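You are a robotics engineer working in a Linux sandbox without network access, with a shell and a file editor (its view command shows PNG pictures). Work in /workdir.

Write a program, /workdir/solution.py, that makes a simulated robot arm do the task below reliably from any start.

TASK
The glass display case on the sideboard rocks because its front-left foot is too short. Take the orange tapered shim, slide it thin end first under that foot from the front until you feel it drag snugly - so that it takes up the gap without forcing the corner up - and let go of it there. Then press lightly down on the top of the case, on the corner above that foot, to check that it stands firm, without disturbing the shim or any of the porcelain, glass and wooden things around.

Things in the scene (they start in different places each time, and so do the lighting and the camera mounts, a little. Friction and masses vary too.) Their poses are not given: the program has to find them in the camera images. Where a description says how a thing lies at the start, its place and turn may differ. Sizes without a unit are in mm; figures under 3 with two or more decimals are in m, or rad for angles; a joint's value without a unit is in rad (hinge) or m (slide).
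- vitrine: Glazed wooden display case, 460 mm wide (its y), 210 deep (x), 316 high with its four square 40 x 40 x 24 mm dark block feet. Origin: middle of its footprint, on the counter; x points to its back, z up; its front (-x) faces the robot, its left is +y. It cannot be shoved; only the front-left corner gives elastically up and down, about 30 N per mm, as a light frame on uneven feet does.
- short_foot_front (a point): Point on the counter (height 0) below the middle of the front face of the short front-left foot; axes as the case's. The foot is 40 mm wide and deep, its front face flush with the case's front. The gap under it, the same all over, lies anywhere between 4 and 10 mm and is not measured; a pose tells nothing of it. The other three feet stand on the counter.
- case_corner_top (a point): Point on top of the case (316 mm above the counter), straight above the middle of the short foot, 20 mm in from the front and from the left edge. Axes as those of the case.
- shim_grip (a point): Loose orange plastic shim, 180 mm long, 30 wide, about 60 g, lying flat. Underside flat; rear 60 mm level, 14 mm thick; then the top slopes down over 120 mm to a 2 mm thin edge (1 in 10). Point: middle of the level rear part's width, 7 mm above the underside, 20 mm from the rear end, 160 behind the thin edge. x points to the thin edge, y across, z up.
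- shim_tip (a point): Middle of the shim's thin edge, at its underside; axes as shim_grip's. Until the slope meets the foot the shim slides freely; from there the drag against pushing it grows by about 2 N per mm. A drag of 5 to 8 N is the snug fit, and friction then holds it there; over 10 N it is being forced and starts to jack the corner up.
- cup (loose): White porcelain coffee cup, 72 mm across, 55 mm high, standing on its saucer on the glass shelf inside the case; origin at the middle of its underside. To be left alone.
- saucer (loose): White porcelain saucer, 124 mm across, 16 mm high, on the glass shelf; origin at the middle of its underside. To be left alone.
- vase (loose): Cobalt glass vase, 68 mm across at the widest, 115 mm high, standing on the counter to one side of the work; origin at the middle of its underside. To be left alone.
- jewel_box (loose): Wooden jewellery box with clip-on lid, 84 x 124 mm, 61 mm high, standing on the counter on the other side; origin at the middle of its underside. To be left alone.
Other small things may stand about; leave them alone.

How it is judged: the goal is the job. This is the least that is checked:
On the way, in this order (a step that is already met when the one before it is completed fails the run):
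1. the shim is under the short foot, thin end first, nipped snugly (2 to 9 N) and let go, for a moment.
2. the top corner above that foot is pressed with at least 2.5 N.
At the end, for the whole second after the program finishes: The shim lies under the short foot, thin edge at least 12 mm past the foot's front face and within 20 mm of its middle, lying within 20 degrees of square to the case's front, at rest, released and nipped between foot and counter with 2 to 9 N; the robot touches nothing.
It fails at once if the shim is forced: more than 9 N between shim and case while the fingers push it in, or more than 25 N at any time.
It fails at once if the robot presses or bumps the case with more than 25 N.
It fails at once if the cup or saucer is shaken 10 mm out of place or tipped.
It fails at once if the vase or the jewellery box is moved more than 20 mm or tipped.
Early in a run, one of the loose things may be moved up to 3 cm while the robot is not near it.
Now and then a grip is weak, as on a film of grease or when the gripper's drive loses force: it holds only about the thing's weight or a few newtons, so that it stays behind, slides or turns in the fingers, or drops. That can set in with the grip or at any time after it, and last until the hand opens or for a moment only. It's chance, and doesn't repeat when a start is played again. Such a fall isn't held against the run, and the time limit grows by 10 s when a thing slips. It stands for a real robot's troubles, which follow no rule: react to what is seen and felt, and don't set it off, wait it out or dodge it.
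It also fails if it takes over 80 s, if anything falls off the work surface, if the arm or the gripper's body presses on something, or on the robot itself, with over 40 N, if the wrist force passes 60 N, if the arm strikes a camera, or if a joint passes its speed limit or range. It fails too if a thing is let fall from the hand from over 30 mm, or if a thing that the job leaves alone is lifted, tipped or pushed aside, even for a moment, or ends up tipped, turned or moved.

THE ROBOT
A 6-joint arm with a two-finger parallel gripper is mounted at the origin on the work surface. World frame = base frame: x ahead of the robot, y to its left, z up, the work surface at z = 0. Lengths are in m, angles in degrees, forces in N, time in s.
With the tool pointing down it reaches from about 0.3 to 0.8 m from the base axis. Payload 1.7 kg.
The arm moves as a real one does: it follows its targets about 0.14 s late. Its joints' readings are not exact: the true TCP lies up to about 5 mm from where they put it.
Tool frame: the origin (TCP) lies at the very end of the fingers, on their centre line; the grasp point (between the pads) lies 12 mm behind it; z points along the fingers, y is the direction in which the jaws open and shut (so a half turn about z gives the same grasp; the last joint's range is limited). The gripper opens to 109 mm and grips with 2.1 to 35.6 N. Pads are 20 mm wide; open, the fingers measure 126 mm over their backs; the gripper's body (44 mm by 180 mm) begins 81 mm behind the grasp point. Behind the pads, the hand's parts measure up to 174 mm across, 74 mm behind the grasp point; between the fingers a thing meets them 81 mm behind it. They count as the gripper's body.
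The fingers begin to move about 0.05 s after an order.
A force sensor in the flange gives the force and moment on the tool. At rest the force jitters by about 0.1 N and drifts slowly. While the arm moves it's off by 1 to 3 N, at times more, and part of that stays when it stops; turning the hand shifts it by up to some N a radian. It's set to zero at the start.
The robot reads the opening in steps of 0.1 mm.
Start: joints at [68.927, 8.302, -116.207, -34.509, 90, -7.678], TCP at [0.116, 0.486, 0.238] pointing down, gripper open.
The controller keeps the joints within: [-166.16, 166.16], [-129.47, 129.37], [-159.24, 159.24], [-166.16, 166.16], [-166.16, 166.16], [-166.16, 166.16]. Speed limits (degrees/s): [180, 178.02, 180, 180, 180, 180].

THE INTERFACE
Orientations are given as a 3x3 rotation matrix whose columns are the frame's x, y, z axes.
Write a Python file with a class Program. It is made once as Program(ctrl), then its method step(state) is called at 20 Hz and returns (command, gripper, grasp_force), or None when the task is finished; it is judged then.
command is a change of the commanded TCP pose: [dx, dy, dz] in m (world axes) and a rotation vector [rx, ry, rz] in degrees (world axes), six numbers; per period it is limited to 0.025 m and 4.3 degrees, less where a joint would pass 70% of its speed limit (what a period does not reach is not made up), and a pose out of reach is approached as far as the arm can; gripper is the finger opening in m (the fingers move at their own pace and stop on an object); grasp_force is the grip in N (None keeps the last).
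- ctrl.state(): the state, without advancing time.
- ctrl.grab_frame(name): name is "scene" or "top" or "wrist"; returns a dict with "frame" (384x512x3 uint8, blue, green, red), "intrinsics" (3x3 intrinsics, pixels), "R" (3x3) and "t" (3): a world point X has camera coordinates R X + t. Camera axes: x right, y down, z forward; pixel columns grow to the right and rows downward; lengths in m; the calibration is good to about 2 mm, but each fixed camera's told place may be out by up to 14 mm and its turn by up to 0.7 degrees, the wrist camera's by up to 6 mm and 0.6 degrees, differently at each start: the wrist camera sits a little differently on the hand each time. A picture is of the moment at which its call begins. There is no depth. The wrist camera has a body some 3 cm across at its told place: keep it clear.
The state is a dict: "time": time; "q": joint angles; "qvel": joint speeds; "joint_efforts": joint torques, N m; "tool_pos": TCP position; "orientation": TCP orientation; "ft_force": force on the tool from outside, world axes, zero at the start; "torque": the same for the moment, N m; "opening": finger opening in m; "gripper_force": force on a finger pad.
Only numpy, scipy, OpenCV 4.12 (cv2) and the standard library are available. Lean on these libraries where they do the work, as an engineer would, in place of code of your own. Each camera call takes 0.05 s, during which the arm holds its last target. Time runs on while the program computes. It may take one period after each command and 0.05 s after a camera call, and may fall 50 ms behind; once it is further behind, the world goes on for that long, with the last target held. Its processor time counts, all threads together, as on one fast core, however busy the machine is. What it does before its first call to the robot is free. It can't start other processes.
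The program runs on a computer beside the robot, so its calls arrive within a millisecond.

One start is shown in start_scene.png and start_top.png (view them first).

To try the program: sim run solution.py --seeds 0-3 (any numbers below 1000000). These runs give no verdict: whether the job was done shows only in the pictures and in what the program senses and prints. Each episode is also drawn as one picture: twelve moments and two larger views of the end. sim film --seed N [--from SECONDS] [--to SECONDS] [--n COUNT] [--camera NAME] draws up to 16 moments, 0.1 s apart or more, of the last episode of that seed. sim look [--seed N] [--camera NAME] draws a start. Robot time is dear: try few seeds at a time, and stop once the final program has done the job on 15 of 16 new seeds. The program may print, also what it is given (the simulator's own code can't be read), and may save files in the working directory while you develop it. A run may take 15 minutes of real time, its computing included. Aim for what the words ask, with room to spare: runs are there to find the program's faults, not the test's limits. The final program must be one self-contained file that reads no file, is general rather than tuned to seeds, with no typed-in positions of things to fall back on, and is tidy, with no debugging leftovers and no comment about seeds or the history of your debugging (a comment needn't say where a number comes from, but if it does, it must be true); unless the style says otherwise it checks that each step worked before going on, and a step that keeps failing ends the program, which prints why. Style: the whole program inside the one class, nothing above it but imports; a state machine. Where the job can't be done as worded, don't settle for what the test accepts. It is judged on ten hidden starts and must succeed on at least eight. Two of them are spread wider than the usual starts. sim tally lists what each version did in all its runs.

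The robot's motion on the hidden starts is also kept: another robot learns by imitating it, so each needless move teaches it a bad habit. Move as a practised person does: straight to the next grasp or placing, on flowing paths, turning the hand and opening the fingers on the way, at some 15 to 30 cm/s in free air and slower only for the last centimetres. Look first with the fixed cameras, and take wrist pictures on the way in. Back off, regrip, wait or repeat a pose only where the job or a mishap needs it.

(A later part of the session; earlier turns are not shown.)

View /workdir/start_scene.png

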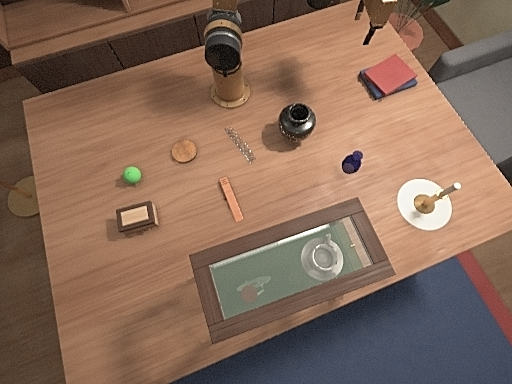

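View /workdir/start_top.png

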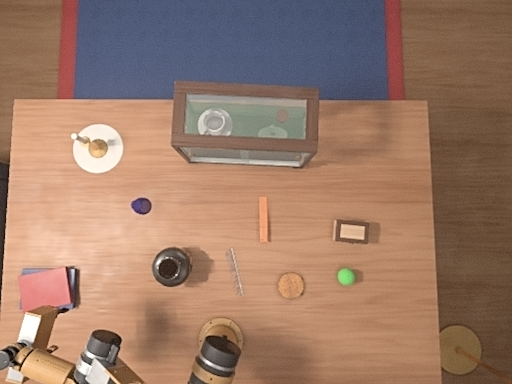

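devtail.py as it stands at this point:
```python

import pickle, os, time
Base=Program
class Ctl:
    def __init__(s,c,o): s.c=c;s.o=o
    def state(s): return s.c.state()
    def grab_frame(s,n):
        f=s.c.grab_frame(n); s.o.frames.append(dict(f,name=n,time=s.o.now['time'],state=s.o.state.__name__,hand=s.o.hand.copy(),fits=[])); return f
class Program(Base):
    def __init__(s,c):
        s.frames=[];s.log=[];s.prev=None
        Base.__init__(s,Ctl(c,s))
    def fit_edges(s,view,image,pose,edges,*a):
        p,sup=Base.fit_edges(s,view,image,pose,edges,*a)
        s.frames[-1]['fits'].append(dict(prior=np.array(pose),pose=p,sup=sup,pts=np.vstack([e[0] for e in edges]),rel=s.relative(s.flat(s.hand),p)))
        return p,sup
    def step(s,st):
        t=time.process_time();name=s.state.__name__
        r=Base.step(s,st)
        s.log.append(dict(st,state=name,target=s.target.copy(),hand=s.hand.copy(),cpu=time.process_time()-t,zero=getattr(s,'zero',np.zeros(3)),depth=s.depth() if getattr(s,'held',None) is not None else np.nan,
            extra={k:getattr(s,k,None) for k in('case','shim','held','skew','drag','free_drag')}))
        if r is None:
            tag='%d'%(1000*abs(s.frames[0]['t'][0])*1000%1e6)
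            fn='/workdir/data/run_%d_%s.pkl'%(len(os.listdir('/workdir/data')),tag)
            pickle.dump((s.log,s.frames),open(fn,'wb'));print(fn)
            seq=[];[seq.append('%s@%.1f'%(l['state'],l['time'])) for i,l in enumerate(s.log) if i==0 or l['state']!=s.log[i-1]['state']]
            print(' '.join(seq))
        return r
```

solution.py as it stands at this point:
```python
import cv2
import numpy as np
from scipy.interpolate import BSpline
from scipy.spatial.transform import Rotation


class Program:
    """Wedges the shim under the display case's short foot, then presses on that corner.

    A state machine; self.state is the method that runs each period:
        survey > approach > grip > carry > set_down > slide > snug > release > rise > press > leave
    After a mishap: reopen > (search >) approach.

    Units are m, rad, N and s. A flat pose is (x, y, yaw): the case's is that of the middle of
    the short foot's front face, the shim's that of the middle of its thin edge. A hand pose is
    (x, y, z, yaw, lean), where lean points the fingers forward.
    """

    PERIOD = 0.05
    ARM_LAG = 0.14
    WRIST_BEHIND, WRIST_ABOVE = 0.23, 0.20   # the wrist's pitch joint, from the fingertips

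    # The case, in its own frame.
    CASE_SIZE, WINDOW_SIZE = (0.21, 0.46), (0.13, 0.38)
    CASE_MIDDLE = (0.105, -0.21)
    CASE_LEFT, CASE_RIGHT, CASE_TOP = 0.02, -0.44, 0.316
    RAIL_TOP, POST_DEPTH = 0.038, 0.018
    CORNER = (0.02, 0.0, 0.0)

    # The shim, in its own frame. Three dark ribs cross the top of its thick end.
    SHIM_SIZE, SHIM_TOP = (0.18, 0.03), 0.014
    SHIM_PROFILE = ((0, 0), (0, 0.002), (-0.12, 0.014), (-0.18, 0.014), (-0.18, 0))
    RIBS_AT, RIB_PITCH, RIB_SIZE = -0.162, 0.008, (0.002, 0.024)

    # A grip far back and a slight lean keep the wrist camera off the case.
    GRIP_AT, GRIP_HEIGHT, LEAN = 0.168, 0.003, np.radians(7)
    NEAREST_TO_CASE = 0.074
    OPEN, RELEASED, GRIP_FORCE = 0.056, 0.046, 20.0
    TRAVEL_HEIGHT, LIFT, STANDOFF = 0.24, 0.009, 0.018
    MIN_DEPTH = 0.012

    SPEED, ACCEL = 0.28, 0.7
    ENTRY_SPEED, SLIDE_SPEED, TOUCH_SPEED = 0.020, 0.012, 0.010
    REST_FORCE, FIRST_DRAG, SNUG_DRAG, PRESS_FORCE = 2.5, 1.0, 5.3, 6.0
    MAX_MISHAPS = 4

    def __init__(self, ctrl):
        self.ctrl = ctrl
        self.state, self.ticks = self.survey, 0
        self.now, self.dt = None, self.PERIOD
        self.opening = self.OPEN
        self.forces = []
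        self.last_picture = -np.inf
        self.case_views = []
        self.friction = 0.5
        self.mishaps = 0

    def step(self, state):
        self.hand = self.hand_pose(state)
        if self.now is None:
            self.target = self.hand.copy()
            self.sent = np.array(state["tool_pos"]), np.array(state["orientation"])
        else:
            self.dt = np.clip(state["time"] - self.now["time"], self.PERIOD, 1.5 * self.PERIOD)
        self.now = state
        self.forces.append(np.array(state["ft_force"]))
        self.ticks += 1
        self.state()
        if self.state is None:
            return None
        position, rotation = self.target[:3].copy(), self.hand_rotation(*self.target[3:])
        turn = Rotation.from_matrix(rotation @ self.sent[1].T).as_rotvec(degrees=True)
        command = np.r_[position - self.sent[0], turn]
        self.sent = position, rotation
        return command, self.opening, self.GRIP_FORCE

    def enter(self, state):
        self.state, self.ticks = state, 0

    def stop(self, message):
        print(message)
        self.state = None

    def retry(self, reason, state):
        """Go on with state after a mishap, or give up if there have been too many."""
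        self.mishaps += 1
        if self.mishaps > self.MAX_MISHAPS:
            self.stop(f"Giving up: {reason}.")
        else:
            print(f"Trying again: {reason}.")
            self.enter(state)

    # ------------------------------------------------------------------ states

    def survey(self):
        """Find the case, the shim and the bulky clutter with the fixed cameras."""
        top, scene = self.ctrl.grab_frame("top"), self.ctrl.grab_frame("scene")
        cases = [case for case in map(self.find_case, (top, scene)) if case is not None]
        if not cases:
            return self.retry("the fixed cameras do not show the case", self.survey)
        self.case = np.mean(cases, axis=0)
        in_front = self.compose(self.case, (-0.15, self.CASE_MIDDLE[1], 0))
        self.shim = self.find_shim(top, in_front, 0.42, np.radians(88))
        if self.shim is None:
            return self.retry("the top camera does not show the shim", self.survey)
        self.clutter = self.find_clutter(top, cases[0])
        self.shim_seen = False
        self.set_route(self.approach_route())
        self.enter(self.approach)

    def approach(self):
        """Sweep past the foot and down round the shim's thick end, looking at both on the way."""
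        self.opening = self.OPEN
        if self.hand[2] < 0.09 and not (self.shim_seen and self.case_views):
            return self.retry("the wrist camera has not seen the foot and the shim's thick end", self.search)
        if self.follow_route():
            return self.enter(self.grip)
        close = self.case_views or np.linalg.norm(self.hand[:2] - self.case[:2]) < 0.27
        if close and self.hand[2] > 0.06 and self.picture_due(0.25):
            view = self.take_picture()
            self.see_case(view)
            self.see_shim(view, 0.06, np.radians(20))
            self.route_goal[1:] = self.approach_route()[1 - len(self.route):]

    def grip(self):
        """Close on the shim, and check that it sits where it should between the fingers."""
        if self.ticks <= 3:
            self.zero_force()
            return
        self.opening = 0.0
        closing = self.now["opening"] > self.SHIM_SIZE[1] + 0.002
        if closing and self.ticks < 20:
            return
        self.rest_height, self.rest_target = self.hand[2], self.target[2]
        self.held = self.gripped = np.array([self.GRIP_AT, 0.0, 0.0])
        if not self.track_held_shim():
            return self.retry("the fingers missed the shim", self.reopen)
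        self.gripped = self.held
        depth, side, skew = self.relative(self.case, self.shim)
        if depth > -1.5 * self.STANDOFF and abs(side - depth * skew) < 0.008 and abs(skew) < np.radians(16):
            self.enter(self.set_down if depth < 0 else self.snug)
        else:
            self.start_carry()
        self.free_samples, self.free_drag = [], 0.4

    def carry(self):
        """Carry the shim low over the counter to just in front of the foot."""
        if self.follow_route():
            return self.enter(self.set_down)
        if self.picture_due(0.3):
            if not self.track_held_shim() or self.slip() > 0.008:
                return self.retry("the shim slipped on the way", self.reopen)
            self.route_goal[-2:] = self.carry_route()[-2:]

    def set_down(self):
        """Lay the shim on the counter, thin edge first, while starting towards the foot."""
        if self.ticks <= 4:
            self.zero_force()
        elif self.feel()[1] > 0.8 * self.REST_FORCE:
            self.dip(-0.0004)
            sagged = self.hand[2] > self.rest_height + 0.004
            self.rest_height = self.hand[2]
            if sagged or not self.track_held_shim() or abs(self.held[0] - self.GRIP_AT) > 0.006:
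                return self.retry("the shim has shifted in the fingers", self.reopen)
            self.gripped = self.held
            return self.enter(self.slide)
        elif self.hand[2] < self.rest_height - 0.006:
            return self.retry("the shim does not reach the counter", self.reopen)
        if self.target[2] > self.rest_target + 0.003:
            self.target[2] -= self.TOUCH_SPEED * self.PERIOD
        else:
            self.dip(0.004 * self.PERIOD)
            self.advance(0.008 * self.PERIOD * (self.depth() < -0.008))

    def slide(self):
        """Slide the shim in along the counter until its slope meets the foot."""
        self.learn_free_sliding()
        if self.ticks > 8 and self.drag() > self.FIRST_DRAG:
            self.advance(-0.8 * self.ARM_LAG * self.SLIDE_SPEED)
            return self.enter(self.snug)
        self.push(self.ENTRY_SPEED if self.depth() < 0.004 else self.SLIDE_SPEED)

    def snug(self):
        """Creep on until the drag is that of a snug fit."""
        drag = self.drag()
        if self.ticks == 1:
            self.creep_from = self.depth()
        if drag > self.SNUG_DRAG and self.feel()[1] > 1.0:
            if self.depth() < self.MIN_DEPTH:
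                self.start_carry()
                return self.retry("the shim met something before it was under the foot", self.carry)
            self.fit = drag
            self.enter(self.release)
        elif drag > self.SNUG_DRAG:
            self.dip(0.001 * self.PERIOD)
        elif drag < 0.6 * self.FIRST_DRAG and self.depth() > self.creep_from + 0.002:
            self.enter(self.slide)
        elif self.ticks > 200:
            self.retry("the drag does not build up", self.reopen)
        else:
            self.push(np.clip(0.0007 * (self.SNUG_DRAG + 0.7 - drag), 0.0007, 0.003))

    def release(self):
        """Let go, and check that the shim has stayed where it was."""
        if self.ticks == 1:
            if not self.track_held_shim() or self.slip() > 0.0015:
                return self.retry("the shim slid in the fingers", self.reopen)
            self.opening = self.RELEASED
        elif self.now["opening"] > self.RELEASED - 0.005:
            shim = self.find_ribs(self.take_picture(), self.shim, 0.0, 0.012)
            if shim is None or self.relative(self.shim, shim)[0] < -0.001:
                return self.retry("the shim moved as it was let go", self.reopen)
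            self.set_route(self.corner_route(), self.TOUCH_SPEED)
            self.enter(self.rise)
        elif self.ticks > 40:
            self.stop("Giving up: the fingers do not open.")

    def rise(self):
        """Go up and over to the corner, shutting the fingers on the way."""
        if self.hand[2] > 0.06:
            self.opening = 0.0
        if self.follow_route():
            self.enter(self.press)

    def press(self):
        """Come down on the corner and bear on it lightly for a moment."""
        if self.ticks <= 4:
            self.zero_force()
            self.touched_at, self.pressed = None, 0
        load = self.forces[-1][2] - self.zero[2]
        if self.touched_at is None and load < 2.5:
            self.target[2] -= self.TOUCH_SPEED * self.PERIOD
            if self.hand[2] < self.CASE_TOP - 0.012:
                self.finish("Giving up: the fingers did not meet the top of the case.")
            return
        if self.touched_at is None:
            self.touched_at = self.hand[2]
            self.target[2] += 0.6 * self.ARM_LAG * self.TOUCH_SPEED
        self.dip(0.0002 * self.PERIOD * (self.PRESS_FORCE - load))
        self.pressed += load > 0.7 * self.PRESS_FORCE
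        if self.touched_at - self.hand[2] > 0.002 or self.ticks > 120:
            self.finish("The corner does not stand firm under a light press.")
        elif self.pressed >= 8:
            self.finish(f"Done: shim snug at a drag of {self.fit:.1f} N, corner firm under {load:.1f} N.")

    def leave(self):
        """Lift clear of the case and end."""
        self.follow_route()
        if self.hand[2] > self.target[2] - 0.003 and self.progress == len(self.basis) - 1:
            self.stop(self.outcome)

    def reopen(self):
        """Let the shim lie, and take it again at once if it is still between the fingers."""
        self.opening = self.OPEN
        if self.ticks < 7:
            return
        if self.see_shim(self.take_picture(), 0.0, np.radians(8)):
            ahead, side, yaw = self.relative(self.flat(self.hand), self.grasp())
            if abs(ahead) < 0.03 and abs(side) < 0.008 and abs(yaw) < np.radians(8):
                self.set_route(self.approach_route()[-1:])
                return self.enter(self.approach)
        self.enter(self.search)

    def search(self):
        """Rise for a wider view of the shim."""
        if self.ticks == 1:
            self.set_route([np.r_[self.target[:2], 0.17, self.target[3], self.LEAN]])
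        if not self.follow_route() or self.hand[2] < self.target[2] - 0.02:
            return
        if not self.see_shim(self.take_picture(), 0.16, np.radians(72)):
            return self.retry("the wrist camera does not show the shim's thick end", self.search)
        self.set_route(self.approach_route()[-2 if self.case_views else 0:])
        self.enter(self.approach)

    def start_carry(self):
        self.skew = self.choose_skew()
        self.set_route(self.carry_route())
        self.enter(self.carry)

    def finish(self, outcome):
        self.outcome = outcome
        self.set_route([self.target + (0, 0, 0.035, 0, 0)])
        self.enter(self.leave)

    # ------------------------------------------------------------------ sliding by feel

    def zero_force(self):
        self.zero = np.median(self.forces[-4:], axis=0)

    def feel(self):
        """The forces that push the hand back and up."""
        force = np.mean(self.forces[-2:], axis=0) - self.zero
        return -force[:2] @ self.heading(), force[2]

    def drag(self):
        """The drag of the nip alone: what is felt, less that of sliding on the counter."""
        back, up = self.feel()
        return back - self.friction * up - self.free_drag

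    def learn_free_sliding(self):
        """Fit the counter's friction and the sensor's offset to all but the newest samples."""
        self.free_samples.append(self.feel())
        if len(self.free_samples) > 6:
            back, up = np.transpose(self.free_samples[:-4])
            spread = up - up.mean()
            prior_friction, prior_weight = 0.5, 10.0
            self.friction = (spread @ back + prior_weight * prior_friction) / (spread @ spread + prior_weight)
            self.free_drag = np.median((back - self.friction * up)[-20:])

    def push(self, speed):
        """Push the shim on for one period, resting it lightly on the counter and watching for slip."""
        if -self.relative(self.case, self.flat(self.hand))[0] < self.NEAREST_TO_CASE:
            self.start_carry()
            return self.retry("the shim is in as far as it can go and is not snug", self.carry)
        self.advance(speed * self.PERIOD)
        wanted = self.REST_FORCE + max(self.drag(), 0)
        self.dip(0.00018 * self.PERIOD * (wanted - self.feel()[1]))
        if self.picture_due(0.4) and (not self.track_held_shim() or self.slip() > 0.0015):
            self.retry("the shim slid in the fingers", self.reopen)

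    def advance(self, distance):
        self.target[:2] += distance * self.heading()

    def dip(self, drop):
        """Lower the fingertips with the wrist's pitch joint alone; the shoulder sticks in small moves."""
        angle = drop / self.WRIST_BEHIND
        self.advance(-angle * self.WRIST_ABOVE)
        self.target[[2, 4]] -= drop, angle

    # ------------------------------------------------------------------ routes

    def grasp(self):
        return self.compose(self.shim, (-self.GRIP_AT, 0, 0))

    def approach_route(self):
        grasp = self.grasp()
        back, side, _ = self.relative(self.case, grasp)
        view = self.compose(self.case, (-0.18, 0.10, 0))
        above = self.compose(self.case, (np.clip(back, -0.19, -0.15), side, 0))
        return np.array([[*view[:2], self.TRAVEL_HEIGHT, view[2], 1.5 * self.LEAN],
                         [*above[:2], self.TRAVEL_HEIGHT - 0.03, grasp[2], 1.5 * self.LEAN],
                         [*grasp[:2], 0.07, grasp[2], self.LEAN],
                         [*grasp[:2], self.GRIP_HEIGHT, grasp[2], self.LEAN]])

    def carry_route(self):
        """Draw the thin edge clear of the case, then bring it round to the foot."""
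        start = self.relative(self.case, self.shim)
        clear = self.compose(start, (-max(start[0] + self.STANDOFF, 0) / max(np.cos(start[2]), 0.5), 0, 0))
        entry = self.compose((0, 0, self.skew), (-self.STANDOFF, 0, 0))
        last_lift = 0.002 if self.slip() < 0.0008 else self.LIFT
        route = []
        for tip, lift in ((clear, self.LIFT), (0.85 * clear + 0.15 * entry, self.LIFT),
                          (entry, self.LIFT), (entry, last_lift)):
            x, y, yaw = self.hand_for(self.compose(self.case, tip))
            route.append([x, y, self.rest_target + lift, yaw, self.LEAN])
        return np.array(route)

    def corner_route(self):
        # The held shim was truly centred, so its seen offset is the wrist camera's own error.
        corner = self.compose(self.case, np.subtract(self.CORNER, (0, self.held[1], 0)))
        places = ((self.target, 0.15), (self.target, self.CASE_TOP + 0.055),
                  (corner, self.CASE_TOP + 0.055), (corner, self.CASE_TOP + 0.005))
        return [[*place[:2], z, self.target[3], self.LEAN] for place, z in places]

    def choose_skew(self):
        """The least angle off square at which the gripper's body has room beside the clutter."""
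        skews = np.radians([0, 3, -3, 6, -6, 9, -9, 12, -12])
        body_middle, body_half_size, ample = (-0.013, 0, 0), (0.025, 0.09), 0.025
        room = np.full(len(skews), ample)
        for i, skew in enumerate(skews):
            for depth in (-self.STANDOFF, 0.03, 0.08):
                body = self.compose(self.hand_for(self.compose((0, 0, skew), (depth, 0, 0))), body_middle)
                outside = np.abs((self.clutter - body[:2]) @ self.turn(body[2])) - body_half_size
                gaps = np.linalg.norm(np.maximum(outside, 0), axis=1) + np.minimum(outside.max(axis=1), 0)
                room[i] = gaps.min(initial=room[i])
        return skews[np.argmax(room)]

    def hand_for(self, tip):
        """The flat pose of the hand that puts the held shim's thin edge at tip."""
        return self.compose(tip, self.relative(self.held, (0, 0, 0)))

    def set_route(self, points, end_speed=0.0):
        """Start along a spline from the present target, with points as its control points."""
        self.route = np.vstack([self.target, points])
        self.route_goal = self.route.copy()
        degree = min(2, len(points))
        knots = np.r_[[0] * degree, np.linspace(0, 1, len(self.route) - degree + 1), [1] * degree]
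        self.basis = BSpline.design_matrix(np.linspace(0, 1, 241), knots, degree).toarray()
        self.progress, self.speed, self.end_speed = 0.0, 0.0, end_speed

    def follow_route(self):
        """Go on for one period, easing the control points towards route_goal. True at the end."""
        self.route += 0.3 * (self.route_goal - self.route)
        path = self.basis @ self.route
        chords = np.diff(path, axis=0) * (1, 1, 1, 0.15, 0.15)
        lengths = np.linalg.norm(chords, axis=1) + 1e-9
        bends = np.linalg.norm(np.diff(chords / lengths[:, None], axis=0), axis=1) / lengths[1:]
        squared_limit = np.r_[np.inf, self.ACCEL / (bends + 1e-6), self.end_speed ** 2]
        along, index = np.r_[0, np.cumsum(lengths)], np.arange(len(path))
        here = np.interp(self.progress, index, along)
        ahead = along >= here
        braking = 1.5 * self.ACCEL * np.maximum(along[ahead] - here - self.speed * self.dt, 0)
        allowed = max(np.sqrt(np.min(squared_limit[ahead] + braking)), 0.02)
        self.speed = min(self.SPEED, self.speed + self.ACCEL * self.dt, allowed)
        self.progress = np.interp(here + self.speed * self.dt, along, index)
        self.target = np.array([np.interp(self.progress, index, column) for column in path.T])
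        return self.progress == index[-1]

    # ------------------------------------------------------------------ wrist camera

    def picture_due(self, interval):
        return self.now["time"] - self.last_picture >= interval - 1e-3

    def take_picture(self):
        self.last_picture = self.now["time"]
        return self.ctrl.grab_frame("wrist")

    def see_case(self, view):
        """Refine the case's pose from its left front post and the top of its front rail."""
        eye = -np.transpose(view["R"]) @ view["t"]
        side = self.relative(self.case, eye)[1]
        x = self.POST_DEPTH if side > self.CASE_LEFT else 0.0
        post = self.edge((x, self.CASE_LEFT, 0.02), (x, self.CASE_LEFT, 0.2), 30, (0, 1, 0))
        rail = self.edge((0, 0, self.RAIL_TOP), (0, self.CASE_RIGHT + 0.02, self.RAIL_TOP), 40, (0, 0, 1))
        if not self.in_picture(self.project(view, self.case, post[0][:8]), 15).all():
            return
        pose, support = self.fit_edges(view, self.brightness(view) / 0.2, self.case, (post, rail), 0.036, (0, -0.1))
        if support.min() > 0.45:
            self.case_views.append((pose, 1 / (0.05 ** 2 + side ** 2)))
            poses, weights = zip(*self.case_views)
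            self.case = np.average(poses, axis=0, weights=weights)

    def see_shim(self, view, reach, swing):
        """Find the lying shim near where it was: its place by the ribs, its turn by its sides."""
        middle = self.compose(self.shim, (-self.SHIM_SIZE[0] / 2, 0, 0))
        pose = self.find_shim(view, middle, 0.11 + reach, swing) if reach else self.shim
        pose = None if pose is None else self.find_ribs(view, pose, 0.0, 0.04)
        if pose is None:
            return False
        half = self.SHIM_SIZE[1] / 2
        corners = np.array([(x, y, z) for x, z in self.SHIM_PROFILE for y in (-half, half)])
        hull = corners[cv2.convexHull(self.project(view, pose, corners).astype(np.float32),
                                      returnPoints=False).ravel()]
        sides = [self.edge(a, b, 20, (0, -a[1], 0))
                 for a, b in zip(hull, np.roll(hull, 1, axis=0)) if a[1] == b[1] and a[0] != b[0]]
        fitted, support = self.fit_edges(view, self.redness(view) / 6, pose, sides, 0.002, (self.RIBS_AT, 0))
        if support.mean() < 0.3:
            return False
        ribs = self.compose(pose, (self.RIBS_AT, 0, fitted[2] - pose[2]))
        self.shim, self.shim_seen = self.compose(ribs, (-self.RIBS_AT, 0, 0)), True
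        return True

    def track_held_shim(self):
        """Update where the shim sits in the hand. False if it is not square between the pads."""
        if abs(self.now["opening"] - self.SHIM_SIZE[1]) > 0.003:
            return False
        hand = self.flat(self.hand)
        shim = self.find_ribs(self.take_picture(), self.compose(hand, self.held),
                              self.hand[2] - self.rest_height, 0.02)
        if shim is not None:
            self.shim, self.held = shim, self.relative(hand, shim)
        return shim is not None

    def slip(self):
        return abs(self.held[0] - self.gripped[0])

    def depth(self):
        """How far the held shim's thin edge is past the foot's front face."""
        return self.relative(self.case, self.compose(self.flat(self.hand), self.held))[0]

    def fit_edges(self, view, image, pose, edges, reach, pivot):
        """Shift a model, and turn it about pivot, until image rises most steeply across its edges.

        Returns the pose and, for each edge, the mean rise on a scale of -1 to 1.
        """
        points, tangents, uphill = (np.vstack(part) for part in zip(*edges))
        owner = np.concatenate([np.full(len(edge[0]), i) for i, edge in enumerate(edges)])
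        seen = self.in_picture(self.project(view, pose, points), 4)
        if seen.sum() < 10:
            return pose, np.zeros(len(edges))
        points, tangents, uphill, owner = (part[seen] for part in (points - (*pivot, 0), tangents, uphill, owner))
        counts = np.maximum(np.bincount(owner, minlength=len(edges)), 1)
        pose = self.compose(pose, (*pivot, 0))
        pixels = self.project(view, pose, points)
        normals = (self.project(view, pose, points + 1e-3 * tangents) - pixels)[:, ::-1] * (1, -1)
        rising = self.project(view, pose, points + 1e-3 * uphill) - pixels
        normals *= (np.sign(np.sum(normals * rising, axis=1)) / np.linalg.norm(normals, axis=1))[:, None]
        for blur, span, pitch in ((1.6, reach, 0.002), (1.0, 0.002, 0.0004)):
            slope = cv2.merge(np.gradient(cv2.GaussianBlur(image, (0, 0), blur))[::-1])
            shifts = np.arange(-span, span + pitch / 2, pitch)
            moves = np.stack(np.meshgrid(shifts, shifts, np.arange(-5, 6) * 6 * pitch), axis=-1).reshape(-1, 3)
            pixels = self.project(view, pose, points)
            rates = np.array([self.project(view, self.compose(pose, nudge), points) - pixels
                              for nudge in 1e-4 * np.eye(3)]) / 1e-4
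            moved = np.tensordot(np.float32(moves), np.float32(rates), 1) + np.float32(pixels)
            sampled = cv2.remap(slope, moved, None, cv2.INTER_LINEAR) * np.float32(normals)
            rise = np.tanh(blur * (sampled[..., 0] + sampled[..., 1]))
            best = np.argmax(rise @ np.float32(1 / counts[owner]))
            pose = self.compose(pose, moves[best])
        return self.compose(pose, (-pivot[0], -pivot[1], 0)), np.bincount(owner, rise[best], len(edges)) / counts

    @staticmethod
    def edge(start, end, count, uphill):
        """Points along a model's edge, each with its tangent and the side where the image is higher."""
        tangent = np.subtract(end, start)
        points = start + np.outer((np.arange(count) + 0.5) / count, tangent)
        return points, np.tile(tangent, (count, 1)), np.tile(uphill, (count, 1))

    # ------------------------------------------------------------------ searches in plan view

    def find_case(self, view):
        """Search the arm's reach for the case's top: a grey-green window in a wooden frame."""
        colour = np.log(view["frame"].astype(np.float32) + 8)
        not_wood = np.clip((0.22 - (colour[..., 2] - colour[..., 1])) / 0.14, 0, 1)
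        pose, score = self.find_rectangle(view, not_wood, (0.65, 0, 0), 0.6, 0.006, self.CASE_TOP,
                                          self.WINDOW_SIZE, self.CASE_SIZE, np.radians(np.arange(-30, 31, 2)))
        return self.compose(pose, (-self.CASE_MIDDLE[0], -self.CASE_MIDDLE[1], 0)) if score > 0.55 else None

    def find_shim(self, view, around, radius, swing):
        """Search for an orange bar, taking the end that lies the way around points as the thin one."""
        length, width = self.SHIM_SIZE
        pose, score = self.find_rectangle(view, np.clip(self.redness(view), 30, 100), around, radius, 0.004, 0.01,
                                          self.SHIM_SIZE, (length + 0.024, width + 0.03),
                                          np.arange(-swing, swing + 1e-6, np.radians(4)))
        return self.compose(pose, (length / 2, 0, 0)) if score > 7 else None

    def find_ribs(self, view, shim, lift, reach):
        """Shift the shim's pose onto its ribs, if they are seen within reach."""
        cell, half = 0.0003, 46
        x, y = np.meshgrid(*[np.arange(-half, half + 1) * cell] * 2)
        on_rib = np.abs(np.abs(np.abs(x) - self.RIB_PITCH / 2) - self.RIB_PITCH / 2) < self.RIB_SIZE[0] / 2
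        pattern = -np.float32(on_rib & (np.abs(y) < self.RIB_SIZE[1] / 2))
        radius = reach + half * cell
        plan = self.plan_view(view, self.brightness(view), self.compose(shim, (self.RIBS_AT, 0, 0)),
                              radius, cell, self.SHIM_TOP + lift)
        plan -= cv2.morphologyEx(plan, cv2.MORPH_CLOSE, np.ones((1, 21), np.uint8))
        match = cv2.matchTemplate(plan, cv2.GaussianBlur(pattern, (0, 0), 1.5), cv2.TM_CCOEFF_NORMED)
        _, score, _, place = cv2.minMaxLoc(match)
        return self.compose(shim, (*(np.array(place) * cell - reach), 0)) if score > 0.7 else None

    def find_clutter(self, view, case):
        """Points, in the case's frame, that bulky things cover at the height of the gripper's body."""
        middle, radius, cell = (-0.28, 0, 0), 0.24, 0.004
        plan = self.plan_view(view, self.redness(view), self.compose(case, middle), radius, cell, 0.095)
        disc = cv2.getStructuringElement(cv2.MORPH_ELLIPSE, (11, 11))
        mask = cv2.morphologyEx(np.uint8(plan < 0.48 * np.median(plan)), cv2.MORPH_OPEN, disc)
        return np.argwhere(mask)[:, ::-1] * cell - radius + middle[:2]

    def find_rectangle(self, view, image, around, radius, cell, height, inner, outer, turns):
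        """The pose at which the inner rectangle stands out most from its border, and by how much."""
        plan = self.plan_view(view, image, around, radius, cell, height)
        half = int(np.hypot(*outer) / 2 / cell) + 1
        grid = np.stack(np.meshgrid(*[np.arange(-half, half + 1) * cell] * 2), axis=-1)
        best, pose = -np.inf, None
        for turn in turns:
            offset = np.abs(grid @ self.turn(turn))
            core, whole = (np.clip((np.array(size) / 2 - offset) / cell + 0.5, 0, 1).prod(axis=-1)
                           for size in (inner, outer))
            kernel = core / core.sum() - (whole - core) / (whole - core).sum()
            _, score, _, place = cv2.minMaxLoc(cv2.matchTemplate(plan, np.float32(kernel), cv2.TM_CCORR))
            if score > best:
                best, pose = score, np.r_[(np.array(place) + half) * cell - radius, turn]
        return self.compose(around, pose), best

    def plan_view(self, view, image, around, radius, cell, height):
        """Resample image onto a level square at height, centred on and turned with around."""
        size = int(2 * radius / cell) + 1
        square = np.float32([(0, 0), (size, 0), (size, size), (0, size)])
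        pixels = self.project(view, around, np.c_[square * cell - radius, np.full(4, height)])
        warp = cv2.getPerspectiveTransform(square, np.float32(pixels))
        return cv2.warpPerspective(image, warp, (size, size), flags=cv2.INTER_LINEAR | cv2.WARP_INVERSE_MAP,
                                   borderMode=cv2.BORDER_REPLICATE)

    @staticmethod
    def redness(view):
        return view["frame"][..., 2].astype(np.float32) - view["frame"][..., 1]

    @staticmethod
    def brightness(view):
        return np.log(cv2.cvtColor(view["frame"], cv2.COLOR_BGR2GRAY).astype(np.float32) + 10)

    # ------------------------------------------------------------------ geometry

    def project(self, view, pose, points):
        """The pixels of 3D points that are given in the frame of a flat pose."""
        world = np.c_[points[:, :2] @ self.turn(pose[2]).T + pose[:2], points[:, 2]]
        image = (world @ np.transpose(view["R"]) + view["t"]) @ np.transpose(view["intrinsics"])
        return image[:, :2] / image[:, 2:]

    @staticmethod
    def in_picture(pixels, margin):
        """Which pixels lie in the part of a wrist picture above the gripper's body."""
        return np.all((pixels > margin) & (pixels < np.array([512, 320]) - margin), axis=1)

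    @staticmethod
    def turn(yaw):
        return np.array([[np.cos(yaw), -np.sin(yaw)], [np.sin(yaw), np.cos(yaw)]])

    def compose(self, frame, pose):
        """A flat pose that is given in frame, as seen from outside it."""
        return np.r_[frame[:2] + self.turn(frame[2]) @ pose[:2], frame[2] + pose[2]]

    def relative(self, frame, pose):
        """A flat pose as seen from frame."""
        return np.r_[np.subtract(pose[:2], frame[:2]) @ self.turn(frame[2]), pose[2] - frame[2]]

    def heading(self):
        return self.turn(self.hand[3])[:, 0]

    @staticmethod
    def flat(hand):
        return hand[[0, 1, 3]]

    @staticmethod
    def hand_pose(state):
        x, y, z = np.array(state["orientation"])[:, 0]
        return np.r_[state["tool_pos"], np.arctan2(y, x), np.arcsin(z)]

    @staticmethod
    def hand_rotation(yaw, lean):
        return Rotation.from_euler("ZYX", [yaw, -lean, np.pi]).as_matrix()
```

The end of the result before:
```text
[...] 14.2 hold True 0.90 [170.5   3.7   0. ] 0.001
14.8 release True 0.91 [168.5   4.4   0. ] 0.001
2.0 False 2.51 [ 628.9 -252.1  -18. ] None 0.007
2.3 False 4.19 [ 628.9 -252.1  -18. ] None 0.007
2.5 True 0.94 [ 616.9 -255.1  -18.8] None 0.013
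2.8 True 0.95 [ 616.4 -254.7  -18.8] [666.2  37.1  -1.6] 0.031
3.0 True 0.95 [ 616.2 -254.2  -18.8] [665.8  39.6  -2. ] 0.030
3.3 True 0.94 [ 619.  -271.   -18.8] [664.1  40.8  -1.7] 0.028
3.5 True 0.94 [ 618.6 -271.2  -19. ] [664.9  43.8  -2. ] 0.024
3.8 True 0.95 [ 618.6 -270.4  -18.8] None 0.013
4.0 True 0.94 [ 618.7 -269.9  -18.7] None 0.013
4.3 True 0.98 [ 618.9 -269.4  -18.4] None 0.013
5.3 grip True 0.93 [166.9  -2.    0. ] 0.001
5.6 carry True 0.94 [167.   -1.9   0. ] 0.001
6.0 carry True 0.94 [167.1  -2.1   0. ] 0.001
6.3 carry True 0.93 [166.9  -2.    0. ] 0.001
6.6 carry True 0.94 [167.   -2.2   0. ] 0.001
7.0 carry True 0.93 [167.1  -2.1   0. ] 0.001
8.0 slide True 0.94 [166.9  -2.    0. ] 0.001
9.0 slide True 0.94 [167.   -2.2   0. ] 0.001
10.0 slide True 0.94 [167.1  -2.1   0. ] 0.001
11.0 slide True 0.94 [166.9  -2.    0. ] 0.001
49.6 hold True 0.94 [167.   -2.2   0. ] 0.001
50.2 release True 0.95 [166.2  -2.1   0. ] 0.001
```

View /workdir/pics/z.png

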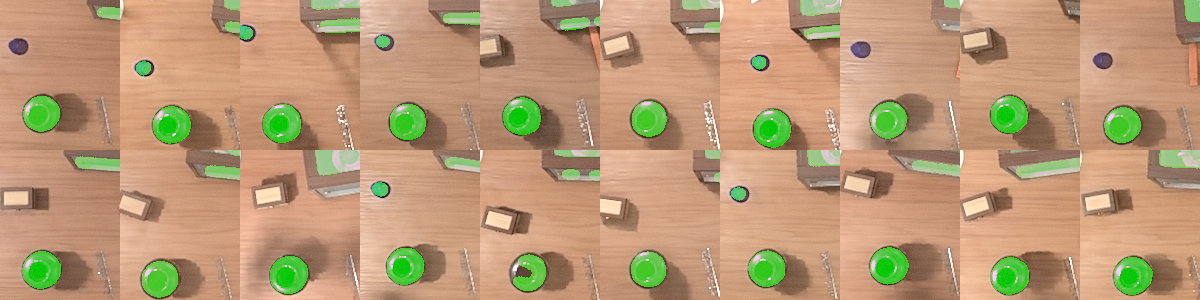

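```bash
cd /workdir; python3 - <<'E'
s=open('solution.py').read()
s=s.replace("MORPH_ELLIPSE, (11, 11)","MORPH_ELLIPSE, (7, 7)")
s=s.replace("if self.ticks > 8 and self.drag() > self.FIRST_DRAG:","if (self.ticks > 8 or self.depth() > 0) and self.drag() > self.FIRST_DRAG:")
s=s.replace("""        pose = self.find_shim(view, middle, 0.11 + reach, swing) if reach else self.shim
        pose = None if pose is None else self.find_ribs(view, pose, 0.0, 0.04)
        if pose is None:
""","""        guesses = self.find_shim(view, middle, 0.11 + reach, swing), self.shim
        found = (self.find_ribs(view, guess, 0.0, 0.04) for guess in guesses if guess is not None)
        pose = next((pose for pose in found if pose is not None), None)
        if pose is None:
""").replace("self.see_shim(self.take_picture(), 0.0, np.radians(8))","self.see_shim(self.take_picture(), 0.03, np.radians(12))")
open('solution.py','w').write(s)
s=open('devtail.py').read()
s=s.replace("extra={k:getattr(s,k,None) for k in('case','shim','held','skew','drag','free_drag')}","extra=dict({k:getattr(s,k,None) for k in('case','shim','held','skew','friction','free_drag')},drag=s.drag() if name in('slide','snug') else 0)")
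s=s.replace("pts=np.vstack([e[0] for e in edges])","pts=np.vstack([e[0] for e in edges])")
s+='''
'''
s=s.replace("            print(' '.join(seq))","""            print(' '.join(seq))
            L=[l for l in s.log if l['state'] in('slide','snug')]
            if L:
                d=np.array([l['depth'] for l in L])*1e3;g=np.array([l['extra']['drag'] for l in L])
                i=np.nonzero(g<0.4)[0][-1];m=np.arange(len(g))>i+1
                k=np.polyfit(d[m],g[m],1)[0] if m.sum()>2 else 0
                print('depth %.1f travel since free %.2f slope %.2f maxdrag %.1f mu %.2f c %.2f skew %.0f held'%(d[-1],d[-1]-d[i],k,g.max(),s.friction,s.free_drag,np.degrees(s.skew)),(s.held*1e3).round(1),'rel',(s.relative(s.case,s.shim)*[1e3,1e3,57.3]).round(1),'views',len(s.case_views),'foot',s.case.round(3))
                for nm in('set_down','slide','snug','press'):
                    F=[np.linalg.norm(l['ft_force']-l['zero']) for l in s.log if l['state']==nm]
                    if F: print(nm,'%.1f'%max(F),end='; ')
                print()""")
open('devtail.py','w').write(s)
E
cat solution.py devtail.py > dev.py; sim run dev.py --seeds 0-3; python3 plot.py 4
```

View /workdir/pics/p.png

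```text
seed 0: ran (22.75 s)
  peaks (forces smoothed over 0.04 s; joint_speed as a share of its limit): {'wrist_N': 24.74, 'joint_speed': 0.31}
  printed:
    Done: shim snug at a drag of 5.4 N, corner firm under 5.0 N.
    /workdir/data/run_14_112148.pkl
    survey@0.0 approach@0.1 grip@4.7 carry@5.2 set_down@6.8 slide@7.3 snug@14.6 release@16.7 rise@17.1 press@19.5 leave@20.9
    depth 70.3 travel since free 4.89 slope 0.86 maxdrag 5.4 mu 0.55 c 0.49 skew 0 held [168.1  -2.3   0. ] rel [70.5  0.3 -0. ] views 3 foot [ 0.664  0.038 -0.031]
    set_down 7.2; slide 25.1; snug 14.7; press 6.5; 
seed 1: ran (19.3 s)
  peaks (forces smoothed over 0.04 s; joint_speed as a share of its limit): {'wrist_N': 14.47, 'joint_speed': 0.35}
  printed:
    Done: shim snug at a drag of 5.3 N, corner firm under 4.9 N.
    /workdir/data/run_13_82864.pkl
    survey@0.0 approach@0.1 grip@4.2 carry@4.8 set_down@6.6 slide@7.2 snug@10.3 release@13.2 rise@13.6 press@16.1 leave@17.4
    depth 28.3 travel since free 3.48 slope 0.39 maxdrag 5.3 mu 0.51 c 0.50 skew 0 held [168.2   3.5   0. ] rel [28.4  0.8  0. ] views 4 foot [ 0.646  0.141 -0.111]
    set_down 6.1; slide 14.9; snug 16.0; press 6.4; 
seed 2: ran (22.05 s)
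  peaks (forces smoothed over 0.04 s; joint_speed as a share of its limit): {'wrist_N': 16.84, 'joint_speed': 0.33}
  printed:
    Done: shim snug at a drag of 5.4 N, corner firm under 5.1 N.
    /workdir/data/run_15_128524.pkl
    survey@0.0 approach@0.1 grip@4.5 carry@5.0 set_down@6.4 slide@7.0 snug@14.9 release@16.1 rise@16.4 press@18.9 leave@20.1
    depth 75.0 travel since free 1.46 slope 3.87 maxdrag 5.4 mu 0.63 c 0.21 skew 0 held [167.6  -1.3   0. ] rel [74.9  0.4  0. ] views 2 foot [ 0.682  0.045 -0.117]
    set_down 8.4; slide 17.8; snug 12.9; press 7.0; 
seed 3: ran (17.3 s)
  peaks (forces smoothed over 0.04 s; joint_speed as a share of its limit): {'wrist_N': 23.62, 'joint_speed': 0.42}
  printed:
    Done: shim snug at a drag of 5.5 N, corner firm under 5.6 N.
    /workdir/data/run_12_111736.pkl
    survey@0.0 approach@0.1 grip@4.1 carry@4.6 set_down@6.2 slide@6.8 snug@10.1 release@11.2 rise@11.6 press@14.1 leave@15.4
    depth 26.2 travel since free 0.77 slope 5.05 maxdrag 5.5 mu 0.58 c 0.61 skew 0 held [167.5  -0.8   0. ] rel [26.3  0.3  0. ] views 5 foot [0.606 0.053 0.044]
    set_down 20.2; slide 24.8; snug 16.7; press 7.3; 
seed 0 drawn, picture: /workdir/pics/film_16_0.png
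seed 1 drawn, picture: /workdir/pics/film_16_1.png
seed 2 drawn, picture: /workdir/pics/film_16_2.png
seed 3 drawn, picture: /workdir/pics/film_16_3.png
4 run
```

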